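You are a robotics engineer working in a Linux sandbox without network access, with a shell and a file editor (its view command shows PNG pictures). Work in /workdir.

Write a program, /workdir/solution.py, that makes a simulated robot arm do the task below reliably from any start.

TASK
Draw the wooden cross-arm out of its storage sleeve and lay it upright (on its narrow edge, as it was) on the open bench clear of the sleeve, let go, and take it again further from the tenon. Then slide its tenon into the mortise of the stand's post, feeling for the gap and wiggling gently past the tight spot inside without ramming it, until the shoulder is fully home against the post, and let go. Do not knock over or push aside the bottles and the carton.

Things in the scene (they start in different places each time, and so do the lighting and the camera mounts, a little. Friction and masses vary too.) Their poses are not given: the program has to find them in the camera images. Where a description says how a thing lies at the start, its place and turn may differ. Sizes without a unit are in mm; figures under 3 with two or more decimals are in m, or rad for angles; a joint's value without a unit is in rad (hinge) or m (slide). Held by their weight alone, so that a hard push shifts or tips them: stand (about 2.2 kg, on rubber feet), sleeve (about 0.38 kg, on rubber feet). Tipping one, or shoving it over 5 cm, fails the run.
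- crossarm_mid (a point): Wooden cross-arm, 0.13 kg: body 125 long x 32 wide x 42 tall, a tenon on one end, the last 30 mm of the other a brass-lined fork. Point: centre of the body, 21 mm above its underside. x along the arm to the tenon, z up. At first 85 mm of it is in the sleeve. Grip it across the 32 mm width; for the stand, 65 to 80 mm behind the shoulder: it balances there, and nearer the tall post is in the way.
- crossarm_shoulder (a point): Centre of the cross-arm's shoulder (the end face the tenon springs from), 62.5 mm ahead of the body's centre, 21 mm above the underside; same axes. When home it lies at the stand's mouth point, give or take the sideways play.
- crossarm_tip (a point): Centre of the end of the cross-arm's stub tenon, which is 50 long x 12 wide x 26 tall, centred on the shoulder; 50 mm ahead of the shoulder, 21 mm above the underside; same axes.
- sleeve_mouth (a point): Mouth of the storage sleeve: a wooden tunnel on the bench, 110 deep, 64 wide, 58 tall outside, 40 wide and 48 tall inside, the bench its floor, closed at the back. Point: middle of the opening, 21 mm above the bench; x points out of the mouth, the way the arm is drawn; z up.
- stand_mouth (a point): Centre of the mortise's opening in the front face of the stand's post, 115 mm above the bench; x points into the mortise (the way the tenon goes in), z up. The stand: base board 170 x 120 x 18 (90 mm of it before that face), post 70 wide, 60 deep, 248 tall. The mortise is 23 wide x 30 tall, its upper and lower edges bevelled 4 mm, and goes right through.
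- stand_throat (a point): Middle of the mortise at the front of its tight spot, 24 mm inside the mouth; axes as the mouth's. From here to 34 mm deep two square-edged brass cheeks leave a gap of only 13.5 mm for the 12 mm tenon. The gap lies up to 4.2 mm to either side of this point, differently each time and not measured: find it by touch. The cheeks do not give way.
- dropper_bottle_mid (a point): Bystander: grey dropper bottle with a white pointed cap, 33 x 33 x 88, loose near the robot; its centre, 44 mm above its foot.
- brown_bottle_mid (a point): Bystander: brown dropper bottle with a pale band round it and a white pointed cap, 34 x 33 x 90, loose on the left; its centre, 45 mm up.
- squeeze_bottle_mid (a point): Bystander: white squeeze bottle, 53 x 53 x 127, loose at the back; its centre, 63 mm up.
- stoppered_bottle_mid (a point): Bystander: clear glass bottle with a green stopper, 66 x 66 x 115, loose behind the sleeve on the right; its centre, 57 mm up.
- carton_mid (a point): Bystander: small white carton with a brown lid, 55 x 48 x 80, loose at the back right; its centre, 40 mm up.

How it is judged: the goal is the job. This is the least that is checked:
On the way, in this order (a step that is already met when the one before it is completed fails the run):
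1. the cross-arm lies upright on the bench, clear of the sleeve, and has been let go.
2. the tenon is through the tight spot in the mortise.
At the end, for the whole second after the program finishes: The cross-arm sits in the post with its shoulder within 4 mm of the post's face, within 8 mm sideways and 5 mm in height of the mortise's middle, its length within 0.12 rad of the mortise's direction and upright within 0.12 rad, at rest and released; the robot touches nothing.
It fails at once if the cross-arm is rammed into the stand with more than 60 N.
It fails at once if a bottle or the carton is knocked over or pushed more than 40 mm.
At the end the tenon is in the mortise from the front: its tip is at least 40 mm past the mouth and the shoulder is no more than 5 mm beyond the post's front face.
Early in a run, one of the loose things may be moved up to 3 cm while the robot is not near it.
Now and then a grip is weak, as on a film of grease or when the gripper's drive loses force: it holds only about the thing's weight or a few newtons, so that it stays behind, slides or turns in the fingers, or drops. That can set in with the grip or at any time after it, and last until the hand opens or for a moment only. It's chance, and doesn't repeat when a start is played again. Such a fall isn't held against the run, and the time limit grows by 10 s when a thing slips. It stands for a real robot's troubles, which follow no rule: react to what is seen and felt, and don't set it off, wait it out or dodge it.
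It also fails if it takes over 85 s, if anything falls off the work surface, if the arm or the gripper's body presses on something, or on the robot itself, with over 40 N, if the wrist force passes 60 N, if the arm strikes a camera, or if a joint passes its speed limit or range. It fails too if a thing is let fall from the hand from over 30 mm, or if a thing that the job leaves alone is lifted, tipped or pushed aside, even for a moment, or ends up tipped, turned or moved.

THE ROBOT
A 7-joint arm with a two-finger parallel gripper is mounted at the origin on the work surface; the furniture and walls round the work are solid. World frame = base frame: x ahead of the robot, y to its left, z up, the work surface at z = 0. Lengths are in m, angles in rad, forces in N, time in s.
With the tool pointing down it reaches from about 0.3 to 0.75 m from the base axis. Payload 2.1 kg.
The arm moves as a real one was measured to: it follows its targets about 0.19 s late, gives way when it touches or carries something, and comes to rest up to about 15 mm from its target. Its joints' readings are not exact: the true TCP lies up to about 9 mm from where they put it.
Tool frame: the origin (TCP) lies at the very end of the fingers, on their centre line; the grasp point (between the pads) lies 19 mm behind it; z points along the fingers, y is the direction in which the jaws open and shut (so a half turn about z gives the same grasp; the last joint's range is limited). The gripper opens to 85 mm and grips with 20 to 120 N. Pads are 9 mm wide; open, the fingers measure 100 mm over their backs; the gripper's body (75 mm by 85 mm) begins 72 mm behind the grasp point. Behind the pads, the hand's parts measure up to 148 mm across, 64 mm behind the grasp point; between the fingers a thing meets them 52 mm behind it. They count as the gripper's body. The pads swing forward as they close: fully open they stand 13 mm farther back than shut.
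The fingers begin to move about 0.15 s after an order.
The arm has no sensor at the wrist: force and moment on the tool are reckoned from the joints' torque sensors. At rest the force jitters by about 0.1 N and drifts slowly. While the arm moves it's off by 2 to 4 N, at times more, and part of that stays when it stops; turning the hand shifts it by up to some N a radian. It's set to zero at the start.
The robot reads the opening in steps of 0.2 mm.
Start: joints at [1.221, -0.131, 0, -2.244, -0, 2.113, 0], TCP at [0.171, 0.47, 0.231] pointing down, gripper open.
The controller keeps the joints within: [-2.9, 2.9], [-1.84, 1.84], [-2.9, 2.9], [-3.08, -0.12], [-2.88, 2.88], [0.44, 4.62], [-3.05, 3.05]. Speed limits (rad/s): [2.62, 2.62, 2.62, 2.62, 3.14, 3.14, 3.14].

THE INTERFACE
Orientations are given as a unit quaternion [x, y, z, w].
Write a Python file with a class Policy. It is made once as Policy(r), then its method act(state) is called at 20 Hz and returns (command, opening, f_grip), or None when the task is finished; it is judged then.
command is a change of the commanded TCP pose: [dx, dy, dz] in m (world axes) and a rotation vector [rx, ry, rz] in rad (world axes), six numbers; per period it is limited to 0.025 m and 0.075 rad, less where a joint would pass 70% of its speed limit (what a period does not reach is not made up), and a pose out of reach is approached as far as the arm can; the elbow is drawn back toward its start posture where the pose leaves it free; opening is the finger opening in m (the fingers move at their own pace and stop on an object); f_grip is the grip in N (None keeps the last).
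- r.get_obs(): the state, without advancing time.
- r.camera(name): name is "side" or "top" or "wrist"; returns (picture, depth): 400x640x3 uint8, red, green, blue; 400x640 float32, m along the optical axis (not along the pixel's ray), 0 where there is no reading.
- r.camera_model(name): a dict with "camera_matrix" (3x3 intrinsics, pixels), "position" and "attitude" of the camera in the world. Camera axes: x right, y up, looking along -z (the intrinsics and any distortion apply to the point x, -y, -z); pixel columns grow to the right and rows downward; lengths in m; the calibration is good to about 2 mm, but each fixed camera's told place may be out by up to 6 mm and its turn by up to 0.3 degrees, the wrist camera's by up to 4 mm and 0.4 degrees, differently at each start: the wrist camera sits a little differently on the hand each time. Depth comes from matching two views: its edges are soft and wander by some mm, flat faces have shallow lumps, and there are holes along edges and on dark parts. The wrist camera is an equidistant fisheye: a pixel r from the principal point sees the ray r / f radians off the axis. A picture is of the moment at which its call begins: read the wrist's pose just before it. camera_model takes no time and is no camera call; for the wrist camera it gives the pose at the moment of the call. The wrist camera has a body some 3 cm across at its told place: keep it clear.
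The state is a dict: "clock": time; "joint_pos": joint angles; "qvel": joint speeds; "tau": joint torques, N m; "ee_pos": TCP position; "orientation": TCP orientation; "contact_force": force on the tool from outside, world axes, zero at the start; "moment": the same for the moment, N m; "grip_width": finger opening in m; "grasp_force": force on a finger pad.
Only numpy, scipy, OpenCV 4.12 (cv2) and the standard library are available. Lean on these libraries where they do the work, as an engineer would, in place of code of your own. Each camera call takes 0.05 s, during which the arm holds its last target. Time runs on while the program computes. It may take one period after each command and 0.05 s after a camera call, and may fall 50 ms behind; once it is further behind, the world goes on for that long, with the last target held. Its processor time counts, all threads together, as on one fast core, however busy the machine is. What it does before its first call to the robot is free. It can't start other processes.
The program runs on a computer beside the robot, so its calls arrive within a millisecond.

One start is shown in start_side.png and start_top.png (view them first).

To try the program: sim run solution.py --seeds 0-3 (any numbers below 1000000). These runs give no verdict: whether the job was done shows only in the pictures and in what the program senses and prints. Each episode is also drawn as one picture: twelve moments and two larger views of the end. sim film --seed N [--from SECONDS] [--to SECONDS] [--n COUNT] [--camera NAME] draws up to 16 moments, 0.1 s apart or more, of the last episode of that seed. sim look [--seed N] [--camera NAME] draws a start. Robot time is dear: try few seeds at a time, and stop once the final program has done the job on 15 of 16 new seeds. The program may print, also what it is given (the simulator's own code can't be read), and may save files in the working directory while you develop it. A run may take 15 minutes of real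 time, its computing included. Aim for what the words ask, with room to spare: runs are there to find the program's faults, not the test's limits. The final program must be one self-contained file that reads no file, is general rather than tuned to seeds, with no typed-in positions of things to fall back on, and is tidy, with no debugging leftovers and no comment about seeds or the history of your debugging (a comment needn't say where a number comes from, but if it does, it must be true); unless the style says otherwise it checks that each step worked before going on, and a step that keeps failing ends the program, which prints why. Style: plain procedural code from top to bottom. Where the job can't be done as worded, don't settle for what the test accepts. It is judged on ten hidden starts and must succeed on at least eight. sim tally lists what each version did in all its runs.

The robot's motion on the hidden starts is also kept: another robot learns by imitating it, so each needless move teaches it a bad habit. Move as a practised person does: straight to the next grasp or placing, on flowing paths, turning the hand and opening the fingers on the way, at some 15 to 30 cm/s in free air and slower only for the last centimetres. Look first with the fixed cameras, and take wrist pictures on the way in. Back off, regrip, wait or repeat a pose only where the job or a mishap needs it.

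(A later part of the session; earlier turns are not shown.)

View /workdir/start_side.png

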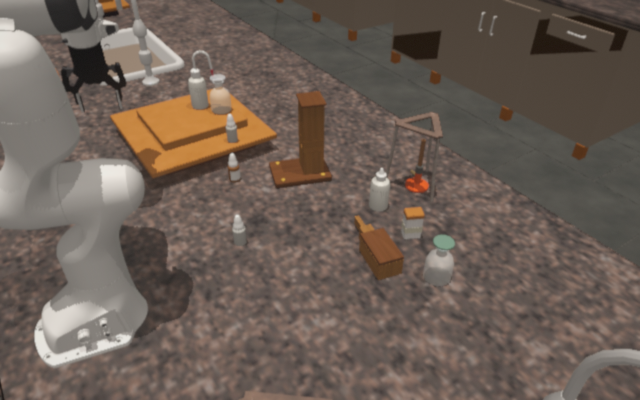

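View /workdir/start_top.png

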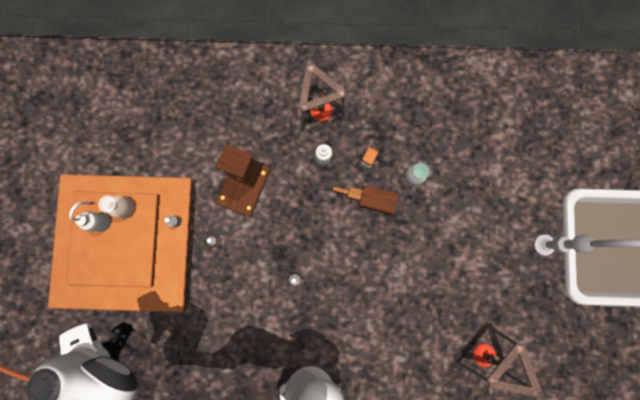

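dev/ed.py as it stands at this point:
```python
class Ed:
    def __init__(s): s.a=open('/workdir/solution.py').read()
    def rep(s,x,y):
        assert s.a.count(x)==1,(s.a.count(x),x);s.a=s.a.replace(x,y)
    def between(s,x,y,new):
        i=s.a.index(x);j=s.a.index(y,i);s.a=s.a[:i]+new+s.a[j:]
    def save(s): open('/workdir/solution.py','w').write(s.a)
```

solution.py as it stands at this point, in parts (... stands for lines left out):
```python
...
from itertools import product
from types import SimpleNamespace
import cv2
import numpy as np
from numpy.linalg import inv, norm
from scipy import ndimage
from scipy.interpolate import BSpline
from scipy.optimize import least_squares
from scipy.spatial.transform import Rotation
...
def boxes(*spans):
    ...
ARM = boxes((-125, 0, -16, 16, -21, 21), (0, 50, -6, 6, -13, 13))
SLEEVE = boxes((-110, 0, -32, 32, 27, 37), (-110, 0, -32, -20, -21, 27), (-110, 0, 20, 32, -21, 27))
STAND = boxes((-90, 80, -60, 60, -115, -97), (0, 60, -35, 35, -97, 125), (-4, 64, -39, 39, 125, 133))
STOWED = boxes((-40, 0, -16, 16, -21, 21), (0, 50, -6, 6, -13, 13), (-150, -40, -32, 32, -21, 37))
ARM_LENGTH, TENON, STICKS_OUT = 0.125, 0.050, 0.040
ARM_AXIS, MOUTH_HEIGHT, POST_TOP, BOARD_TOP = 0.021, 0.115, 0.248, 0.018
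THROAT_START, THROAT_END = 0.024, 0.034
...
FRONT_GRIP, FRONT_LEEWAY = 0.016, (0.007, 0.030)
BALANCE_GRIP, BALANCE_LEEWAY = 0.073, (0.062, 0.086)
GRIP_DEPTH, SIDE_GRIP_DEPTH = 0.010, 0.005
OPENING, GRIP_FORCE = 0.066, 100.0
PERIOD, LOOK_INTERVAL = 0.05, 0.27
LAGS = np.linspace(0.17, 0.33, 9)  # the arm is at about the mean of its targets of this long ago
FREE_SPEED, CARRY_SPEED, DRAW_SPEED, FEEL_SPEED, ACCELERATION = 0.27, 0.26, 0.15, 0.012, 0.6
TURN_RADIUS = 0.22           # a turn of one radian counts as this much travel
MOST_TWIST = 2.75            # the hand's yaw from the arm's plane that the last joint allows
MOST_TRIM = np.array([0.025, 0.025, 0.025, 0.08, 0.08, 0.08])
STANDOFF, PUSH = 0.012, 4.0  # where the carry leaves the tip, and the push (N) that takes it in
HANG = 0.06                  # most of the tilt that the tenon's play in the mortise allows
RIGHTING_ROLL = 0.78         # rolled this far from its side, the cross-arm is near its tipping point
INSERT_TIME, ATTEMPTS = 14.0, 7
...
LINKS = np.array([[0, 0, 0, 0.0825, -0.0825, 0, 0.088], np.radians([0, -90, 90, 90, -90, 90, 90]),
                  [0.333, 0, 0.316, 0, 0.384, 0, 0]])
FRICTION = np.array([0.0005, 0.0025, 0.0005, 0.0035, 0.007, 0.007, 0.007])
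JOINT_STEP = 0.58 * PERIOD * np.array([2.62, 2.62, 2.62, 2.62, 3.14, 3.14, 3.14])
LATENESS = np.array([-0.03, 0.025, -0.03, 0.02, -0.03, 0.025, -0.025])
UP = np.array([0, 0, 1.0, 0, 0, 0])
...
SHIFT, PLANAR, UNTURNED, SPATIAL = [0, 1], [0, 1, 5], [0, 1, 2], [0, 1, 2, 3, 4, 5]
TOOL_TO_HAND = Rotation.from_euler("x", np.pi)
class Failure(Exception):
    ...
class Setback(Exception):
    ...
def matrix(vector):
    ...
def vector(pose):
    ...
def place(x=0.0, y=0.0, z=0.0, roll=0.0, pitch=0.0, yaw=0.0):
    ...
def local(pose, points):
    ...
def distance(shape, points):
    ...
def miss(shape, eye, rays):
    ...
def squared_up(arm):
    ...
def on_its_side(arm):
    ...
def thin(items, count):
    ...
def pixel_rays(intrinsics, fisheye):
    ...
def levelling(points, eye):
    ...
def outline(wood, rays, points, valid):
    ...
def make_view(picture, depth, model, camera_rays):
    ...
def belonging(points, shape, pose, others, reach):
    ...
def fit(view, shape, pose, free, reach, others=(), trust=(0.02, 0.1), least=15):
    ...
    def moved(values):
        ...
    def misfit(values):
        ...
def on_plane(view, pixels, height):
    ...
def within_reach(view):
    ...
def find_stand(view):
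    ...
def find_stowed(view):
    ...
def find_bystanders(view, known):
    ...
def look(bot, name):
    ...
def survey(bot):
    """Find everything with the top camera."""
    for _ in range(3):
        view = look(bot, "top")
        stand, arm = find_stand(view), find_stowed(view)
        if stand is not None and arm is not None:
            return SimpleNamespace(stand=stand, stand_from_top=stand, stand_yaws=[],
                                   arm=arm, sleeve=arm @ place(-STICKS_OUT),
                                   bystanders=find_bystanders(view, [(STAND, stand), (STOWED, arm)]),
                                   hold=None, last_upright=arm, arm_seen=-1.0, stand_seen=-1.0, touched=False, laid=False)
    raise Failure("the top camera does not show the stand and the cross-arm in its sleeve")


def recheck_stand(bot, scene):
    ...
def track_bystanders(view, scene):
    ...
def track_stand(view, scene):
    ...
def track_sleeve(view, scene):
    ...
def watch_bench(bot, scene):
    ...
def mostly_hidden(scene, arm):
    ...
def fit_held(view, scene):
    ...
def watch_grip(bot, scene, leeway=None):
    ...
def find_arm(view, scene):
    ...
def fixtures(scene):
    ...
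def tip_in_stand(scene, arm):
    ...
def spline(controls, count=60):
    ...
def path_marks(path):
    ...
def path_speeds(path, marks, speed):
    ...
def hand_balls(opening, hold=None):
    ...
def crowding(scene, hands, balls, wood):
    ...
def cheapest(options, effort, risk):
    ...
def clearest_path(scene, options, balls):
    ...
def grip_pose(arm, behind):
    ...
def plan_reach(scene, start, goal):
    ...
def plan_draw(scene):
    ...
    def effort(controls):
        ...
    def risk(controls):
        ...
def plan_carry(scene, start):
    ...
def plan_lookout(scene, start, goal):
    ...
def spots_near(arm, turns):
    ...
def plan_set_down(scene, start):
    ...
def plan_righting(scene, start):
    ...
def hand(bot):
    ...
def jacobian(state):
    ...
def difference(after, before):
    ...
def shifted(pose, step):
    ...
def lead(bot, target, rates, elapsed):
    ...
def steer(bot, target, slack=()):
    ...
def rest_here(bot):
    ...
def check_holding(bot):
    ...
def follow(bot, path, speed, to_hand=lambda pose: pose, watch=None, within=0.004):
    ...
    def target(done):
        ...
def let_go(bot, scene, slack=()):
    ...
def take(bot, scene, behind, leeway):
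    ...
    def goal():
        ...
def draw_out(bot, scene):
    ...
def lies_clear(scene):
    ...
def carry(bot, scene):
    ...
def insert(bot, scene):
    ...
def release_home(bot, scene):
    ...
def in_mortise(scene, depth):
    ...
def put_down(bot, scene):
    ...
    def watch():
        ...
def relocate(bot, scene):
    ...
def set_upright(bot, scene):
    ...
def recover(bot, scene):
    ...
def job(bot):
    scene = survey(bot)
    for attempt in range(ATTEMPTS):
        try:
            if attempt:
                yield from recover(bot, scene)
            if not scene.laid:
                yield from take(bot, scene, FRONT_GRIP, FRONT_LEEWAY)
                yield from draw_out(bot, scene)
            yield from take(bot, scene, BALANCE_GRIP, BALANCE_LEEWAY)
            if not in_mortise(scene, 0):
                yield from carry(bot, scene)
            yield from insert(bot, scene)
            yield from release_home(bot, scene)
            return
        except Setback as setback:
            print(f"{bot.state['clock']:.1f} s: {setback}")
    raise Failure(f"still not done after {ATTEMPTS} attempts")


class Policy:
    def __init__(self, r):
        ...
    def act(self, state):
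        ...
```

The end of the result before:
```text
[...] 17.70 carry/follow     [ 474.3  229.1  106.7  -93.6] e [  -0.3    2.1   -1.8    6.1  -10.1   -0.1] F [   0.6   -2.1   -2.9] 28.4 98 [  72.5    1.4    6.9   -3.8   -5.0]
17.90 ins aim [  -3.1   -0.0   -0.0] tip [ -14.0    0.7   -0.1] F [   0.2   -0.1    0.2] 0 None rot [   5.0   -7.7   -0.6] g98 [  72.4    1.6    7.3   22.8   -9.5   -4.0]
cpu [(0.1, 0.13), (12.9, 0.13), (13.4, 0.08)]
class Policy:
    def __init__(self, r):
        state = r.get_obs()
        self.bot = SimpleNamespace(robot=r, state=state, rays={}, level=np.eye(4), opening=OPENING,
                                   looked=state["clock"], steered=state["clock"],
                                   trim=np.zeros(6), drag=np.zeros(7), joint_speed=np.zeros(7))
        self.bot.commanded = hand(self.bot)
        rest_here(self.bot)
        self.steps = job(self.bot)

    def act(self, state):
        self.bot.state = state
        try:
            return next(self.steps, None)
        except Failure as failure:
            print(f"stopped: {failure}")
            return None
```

```bash
cd /workdir/dev && python3 - <<'P'
from ed import Ed
e=Ed()
e.rep('''                                   hold=None, last_upright=arm, arm_seen=-1.0, stand_seen=-1.0, touched=False, laid=False)''','''                                   hold=None, last_upright=arm, arm_seen=-1.0, stand_seen=-1.0,
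                                   touched=False, laid=False)''')
e.rep('''            print(f"{bot.state['clock']:.1f} s: {setback}")
    raise Failure(f"still not done after {ATTEMPTS} attempts")''','''            reason = str(setback)
            print(f"{bot.state['clock']:.1f} s: {reason}")
    raise Failure(f"after {ATTEMPTS} attempts, {reason}")''')
e.save()
P
cd ..; awk 'length>120{print FILENAME": "FNR": "length}' solution.py; python3 -m pyflakes solution.py 2>&1 | head; python3 - <<'P'
import ast,re
s=open('/workdir/solution.py').read()
t=ast.parse(s)
names=set()
for n in t.body:
    if isinstance(n,(ast.FunctionDef,ast.ClassDef)): names.add(n.name)
    if isinstance(n,ast.Assign):
        for x in ast.walk(n.targets[0]):
            if isinstance(x,ast.Name): names.add(x.id)
print([n for n in names if len(re.findall(r'\b%s\b'%n,s))<2])
for f in ast.walk(t):
    if isinstance(f,ast.FunctionDef):
        st={x.id for x in ast.walk(f) if isinstance(x,ast.Name) and isinstance(x.ctx,ast.Store)}|{a.arg for a in f.args.args}
        ld={x.id for x in ast.walk(f) if isinstance(x,ast.Name) and isinstance(x.ctx,ast.Load)}
        if st-ld-{'_'}: print(f.name,st-ld-{'_'})
P
grep -n -i -E "seed|debug|open\(|pickle" solution.py; sed -n 30,62p solution.py; md5sum solution.py
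```

```bash
cd /workdir && sim run solution.py --seeds 1000-1003
```

```text
['Policy']
STAND = boxes((-90, 80, -60, 60, -115, -97), (0, 60, -35, 35, -97, 125), (-4, 64, -39, 39, 125, 133))
STOWED = boxes((-40, 0, -16, 16, -21, 21), (0, 50, -6, 6, -13, 13), (-150, -40, -32, 32, -21, 37))
ARM_LENGTH, TENON, STICKS_OUT = 0.125, 0.050, 0.040
ARM_AXIS, MOUTH_HEIGHT, POST_TOP, BOARD_TOP = 0.021, 0.115, 0.248, 0.018
THROAT_START, THROAT_END = 0.024, 0.034

# Grips: how far behind the shoulder, how far that may stray, and the TCP's depth under the axis.
FRONT_GRIP, FRONT_LEEWAY = 0.016, (0.007, 0.030)
BALANCE_GRIP, BALANCE_LEEWAY = 0.073, (0.062, 0.086)
GRIP_DEPTH, SIDE_GRIP_DEPTH = 0.010, 0.005
OPENING, GRIP_FORCE = 0.066, 100.0

PERIOD, LOOK_INTERVAL = 0.05, 0.27
LAGS = np.linspace(0.17, 0.33, 9)  # the arm is at about the mean of its targets of this long ago
FREE_SPEED, CARRY_SPEED, DRAW_SPEED, FEEL_SPEED, ACCELERATION = 0.27, 0.26, 0.15, 0.012, 0.6
TURN_RADIUS = 0.22           # a turn of one radian counts as this much travel
MOST_TWIST = 2.75            # the hand's yaw from the arm's plane that the last joint allows
MOST_TRIM = np.array([0.025, 0.025, 0.025, 0.08, 0.08, 0.08])
STANDOFF, PUSH = 0.012, 4.0  # where the carry leaves the tip, and the push (N) that takes it in
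HANG = 0.06                  # most of the tilt that the tenon's play in the mortise allows
RIGHTING_ROLL = 0.78         # rolled this far from its side, the cross-arm is near its tipping point
INSERT_TIME, ATTEMPTS = 14.0, 7

# The arm's links (offset, twist, rise), and per joint its friction (rad) and its extra lateness (s).
LINKS = np.array([[0, 0, 0, 0.0825, -0.0825, 0, 0.088], np.radians([0, -90, 90, 90, -90, 90, 90]),
                  [0.333, 0, 0.316, 0, 0.384, 0, 0]])
FRICTION = np.array([0.0005, 0.0025, 0.0005, 0.0035, 0.007, 0.007, 0.007])
JOINT_STEP = 0.58 * PERIOD * np.array([2.62, 2.62, 2.62, 2.62, 3.14, 3.14, 3.14])
LATENESS = np.array([-0.03, 0.025, -0.03, 0.02, -0.03, 0.025, -0.025])

UP = np.array([0, 0, 1.0, 0, 0, 0])
# The parts of a pose that a fit may change.
SHIFT, PLANAR, UNTURNED, SPATIAL = [0, 1], [0, 1, 5], [0, 1, 2], [0, 1, 2, 3, 4, 5]
8115fdb08d6b36e684bd0d54fa8f6f26  solution.py
```

```text
seed 1000: ran (19.16 s, 0.06 s of it while the program computed)
  peaks (forces smoothed over 0.04 s; joint_speed as a share of its limit): {'wrist_N': 11.24, 'joint_speed': 0.37}
  printed:
    home: shoulder 2.7 mm from the post, hanging by 0.103 rad
seed 1001: ran (18.6 s, 0.05 s of it while the program computed)
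  peaks (forces smoothed over 0.04 s; joint_speed as a share of its limit): {'wrist_N': 7.67, 'joint_speed': 0.42}
  printed:
    home: shoulder 2.7 mm from the post, hanging by 0.100 rad
seed 1002: ran (15.21 s, 0.06 s of it while the program computed)
  peaks (forces smoothed over 0.04 s; joint_speed as a share of its limit): {'wrist_N': 8.07, 'joint_speed': 0.44}
  printed:
    home: shoulder 2.4 mm from the post, hanging by 0.104 rad
seed 1003: ran (16.75 s)
  peaks (forces smoothed over 0.04 s; joint_speed as a share of its limit): {'wrist_N': 9.12, 'joint_speed': 0.42}
  printed:
    home: shoulder 2.8 mm from the post, hanging by 0.103 rad
seed 1000 drawn, picture: /workdir/pics/film_66_1000.png
seed 1001 drawn, picture: /workdir/pics/film_66_1001.png
seed 1002 drawn, picture: /workdir/pics/film_66_1002.png
seed 1003 drawn, picture: /workdir/pics/film_66_1003.png
4 run
```

View /workdir/pics/film_66_1000.png

View /workdir/pics/film_66_1001.png

View /workdir/pics/film_66_1002.png

View /workdir/pics/film_66_1003.png

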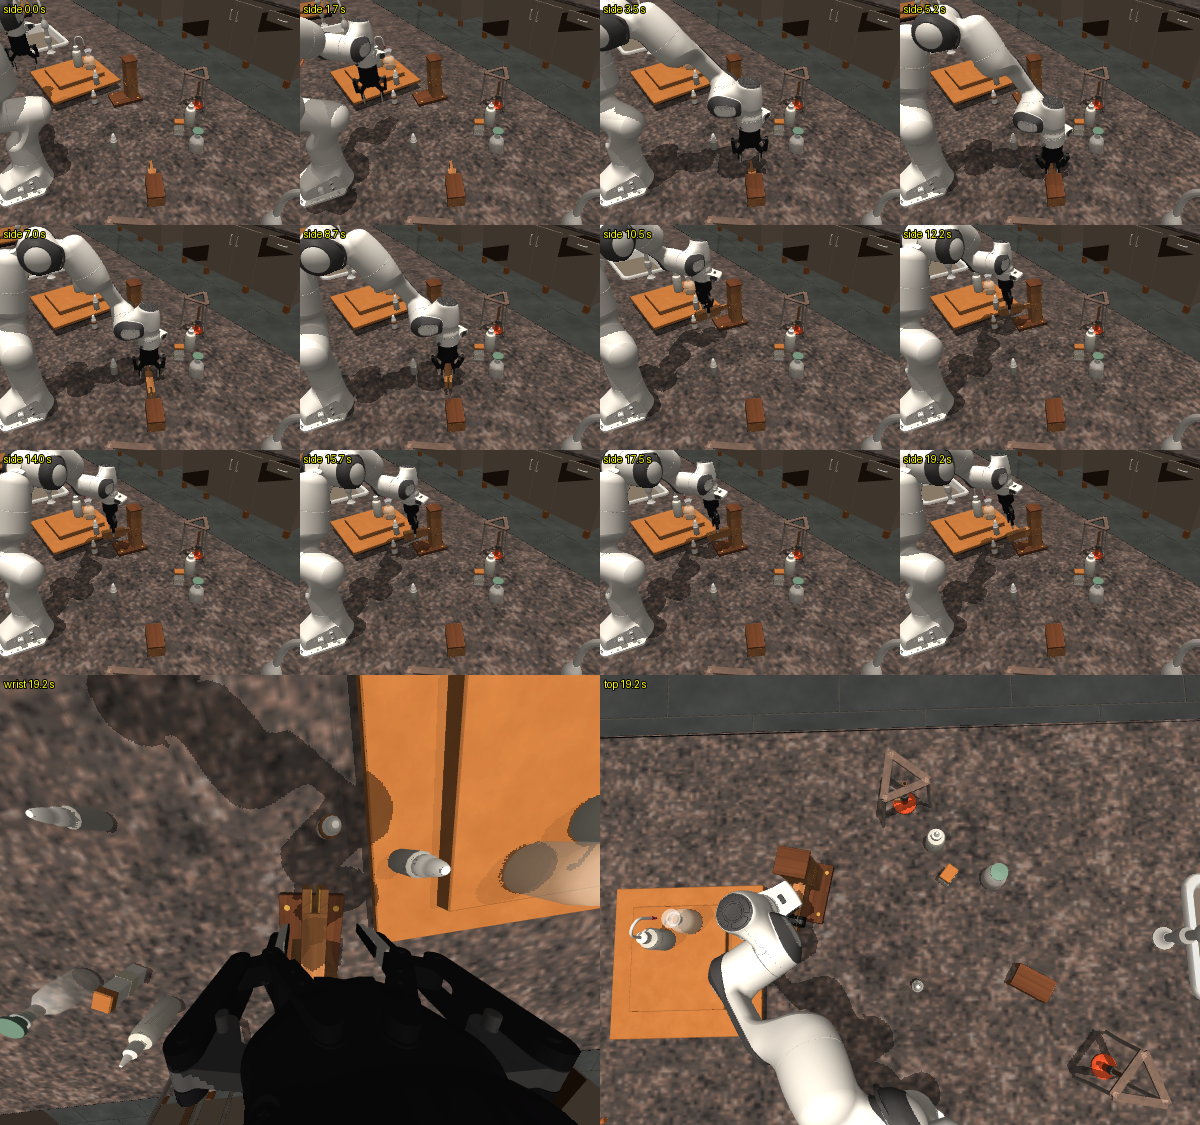

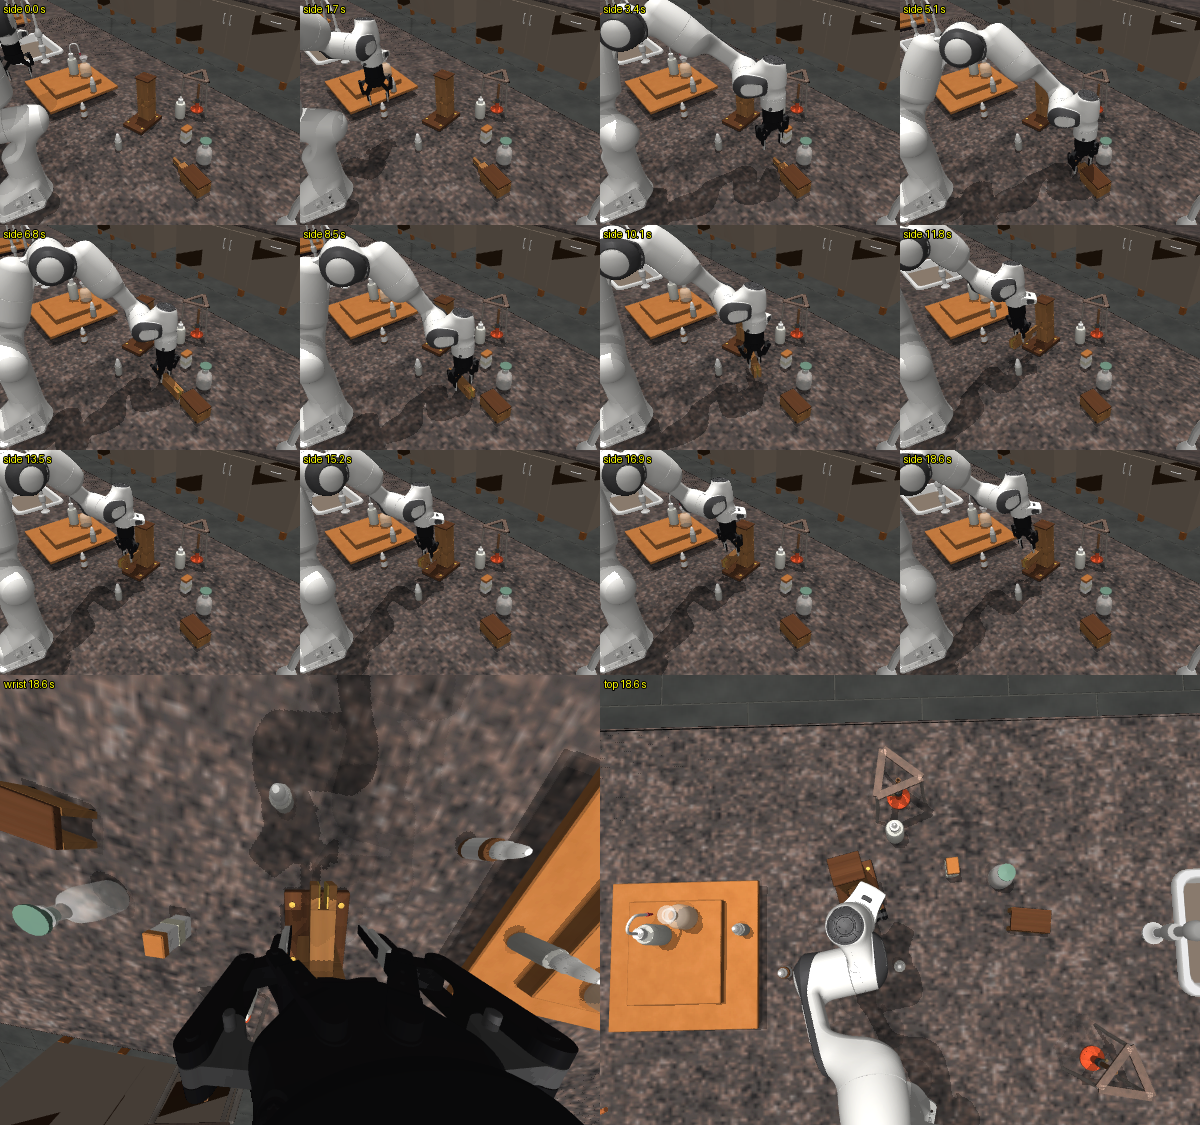

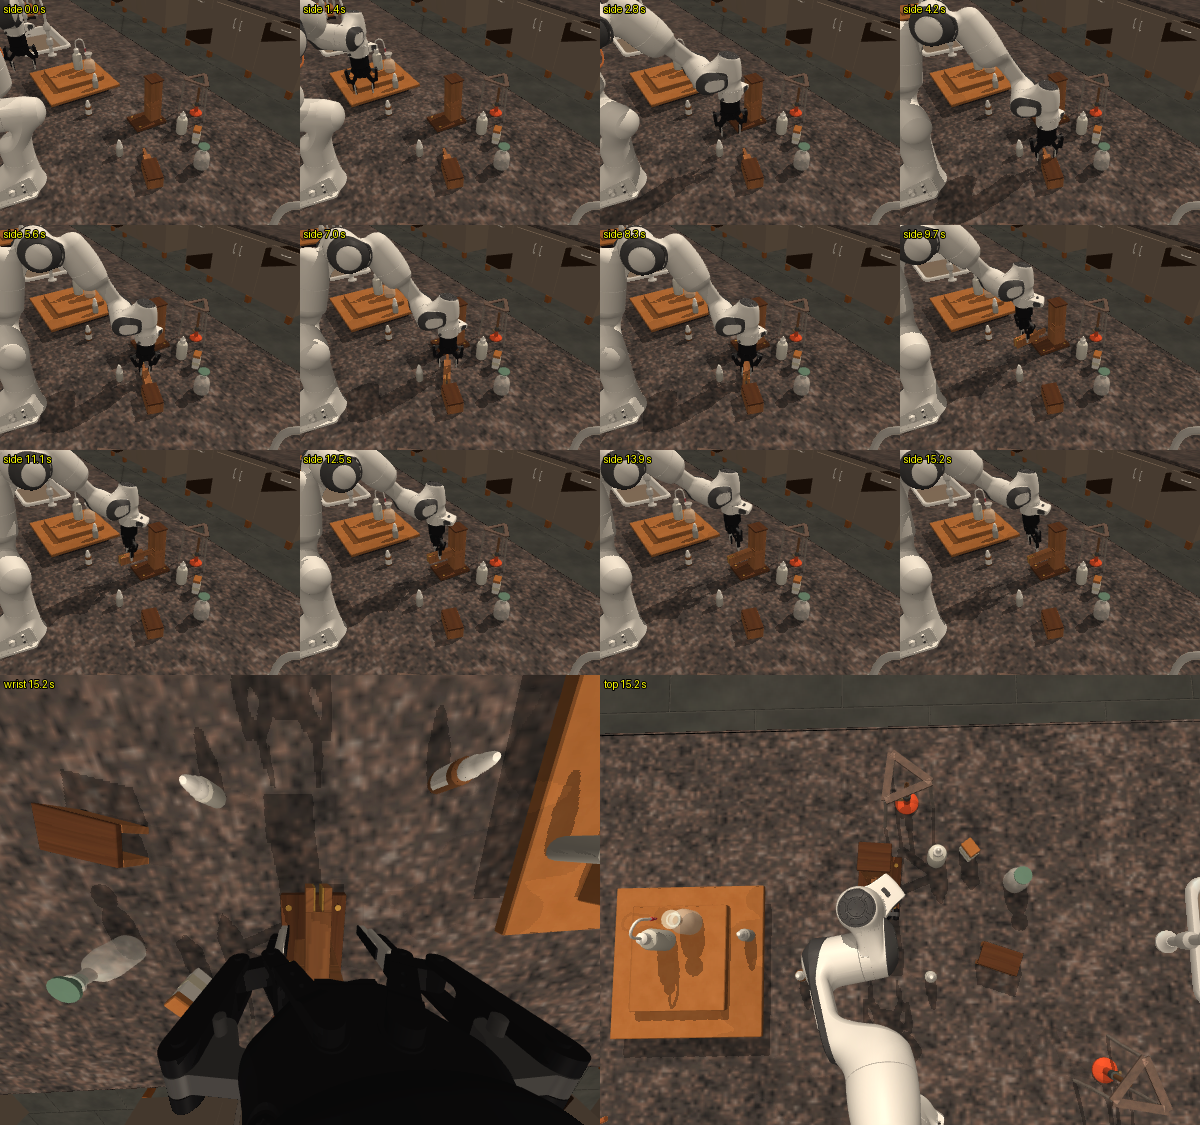

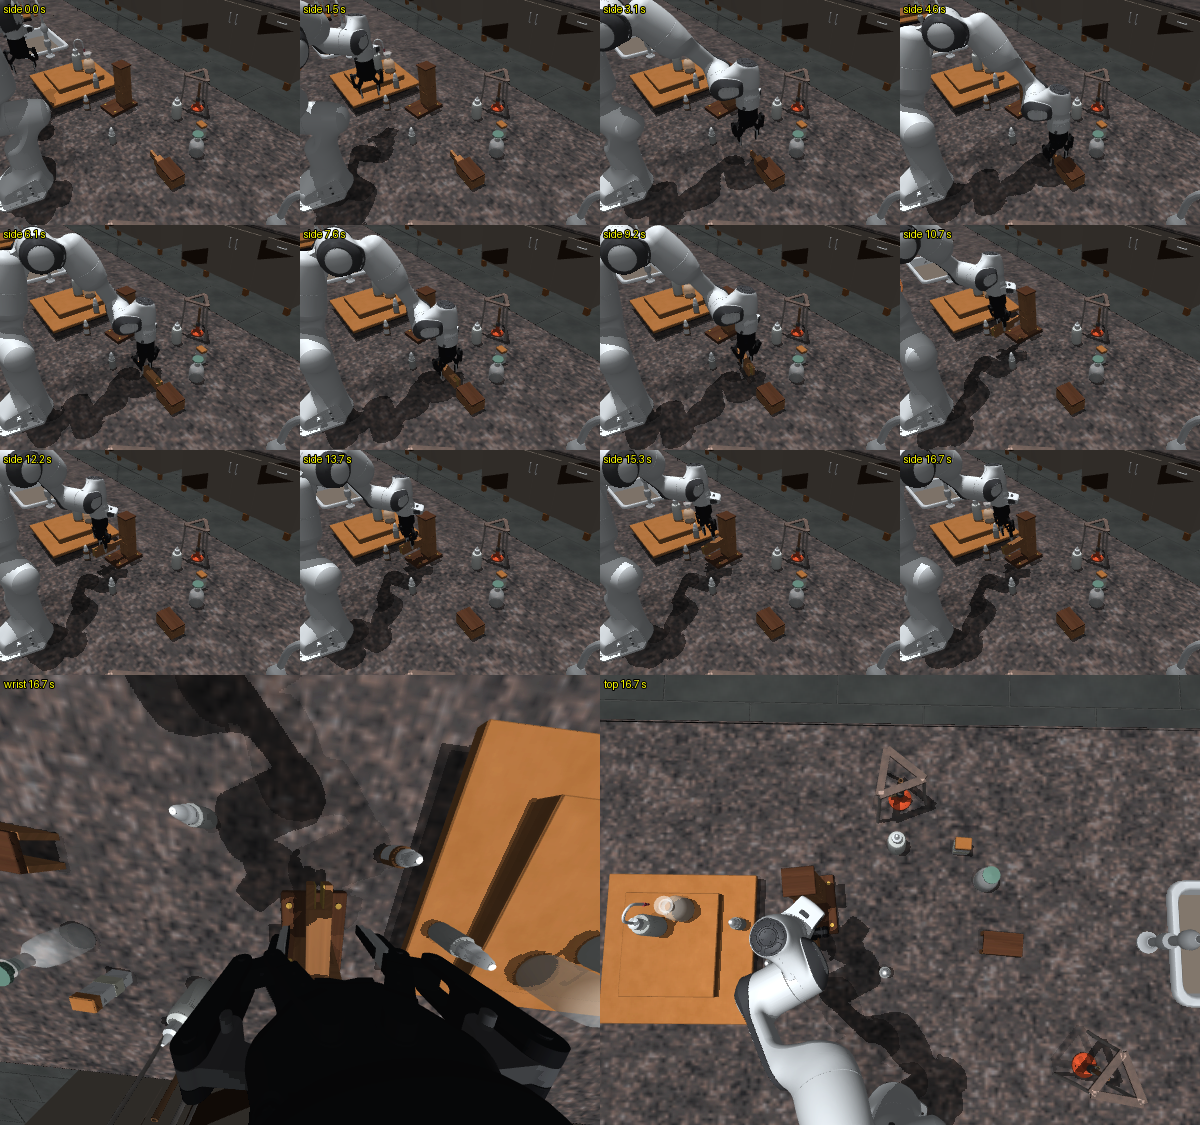

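```bash
cd /workdir && sim run solution.py --seeds 1004-1009
```

```text
seed 1004: ran (16.75 s)
  peaks (forces smoothed over 0.04 s; joint_speed as a share of its limit): {'wrist_N': 9.06, 'joint_speed': 0.46}
  printed:
    home: shoulder 2.8 mm from the post, hanging by 0.100 rad
seed 1005: ran (16.05 s)
  peaks (forces smoothed over 0.04 s; joint_speed as a share of its limit): {'wrist_N': 8.91, 'joint_speed': 0.44}
  printed:
    home: shoulder 2.5 mm from the post, hanging by 0.098 rad
seed 1006: ran (19.4 s, 0.05 s of it while the program computed)
  peaks (forces smoothed over 0.04 s; joint_speed as a share of its limit): {'wrist_N': 9.38, 'joint_speed': 0.38}
  printed:
    home: shoulder 2.7 mm from the post, hanging by 0.102 rad
seed 1007: ran (20.26 s, 0.06 s of it while the program computed)
  peaks (forces smoothed over 0.04 s; joint_speed as a share of its limit): {'wrist_N': 12.93, 'joint_speed': 0.41}
  printed:
    5.9 s: the cross-arm has slipped in the fingers
    home: shoulder 2.9 mm from the post, hanging by 0.103 rad
seed 1008: ran (17.1 s)
  peaks (forces smoothed over 0.04 s; joint_speed as a share of its limit): {'wrist_N': 6.92, 'joint_speed': 0.32}
  printed:
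    home: shoulder 2.9 mm from the post, hanging by 0.102 rad
seed 1009: ran (16.85 s)
  peaks (forces smoothed over 0.04 s; joint_speed as a share of its limit): {'wrist_N': 8.91, 'joint_speed': 0.46}
  printed:
    home: shoulder 3.1 mm from the post, hanging by 0.104 rad
seed 1004 drawn, picture: /workdir/pics/film_72_1004.png
seed 1005 drawn, picture: /workdir/pics/film_72_1005.png
seed 1006 drawn, picture: /workdir/pics/film_72_1006.png
seed 1007 drawn, picture: /workdir/pics/film_72_1007.png
seed 1008 drawn, picture: /workdir/pics/film_72_1008.png
seed 1009 drawn, picture: /workdir/pics/film_72_1009.png
6 run
```

View /workdir/pics/film_72_1007.png

```bash
cd /workdir && cat > dev/sheet.py <<'P'
import sys,cv2,numpy as np
rows=[]
for f in sys.argv[1:]:
    im=cv2.imread(f);c=lambda r,k:cv2.resize(im[r*225:r*225+225,k*300:k*300+300],(400,300))
    row=np.hstack([c(0,0),c(1,0),c(1,1),c(2,3),cv2.resize(im[675:,:600],(400,300))])
    cv2.putText(row,f[-8:-4],(300,20),0,.7,(0,255,255),2);rows.append(row)
cv2.imwrite('/workdir/pics/o.png',np.vstack(rows))
P
python3 dev/sheet.py pics/film_72_100{4,5,6,8,9}.png
```

View /workdir/pics/o.png

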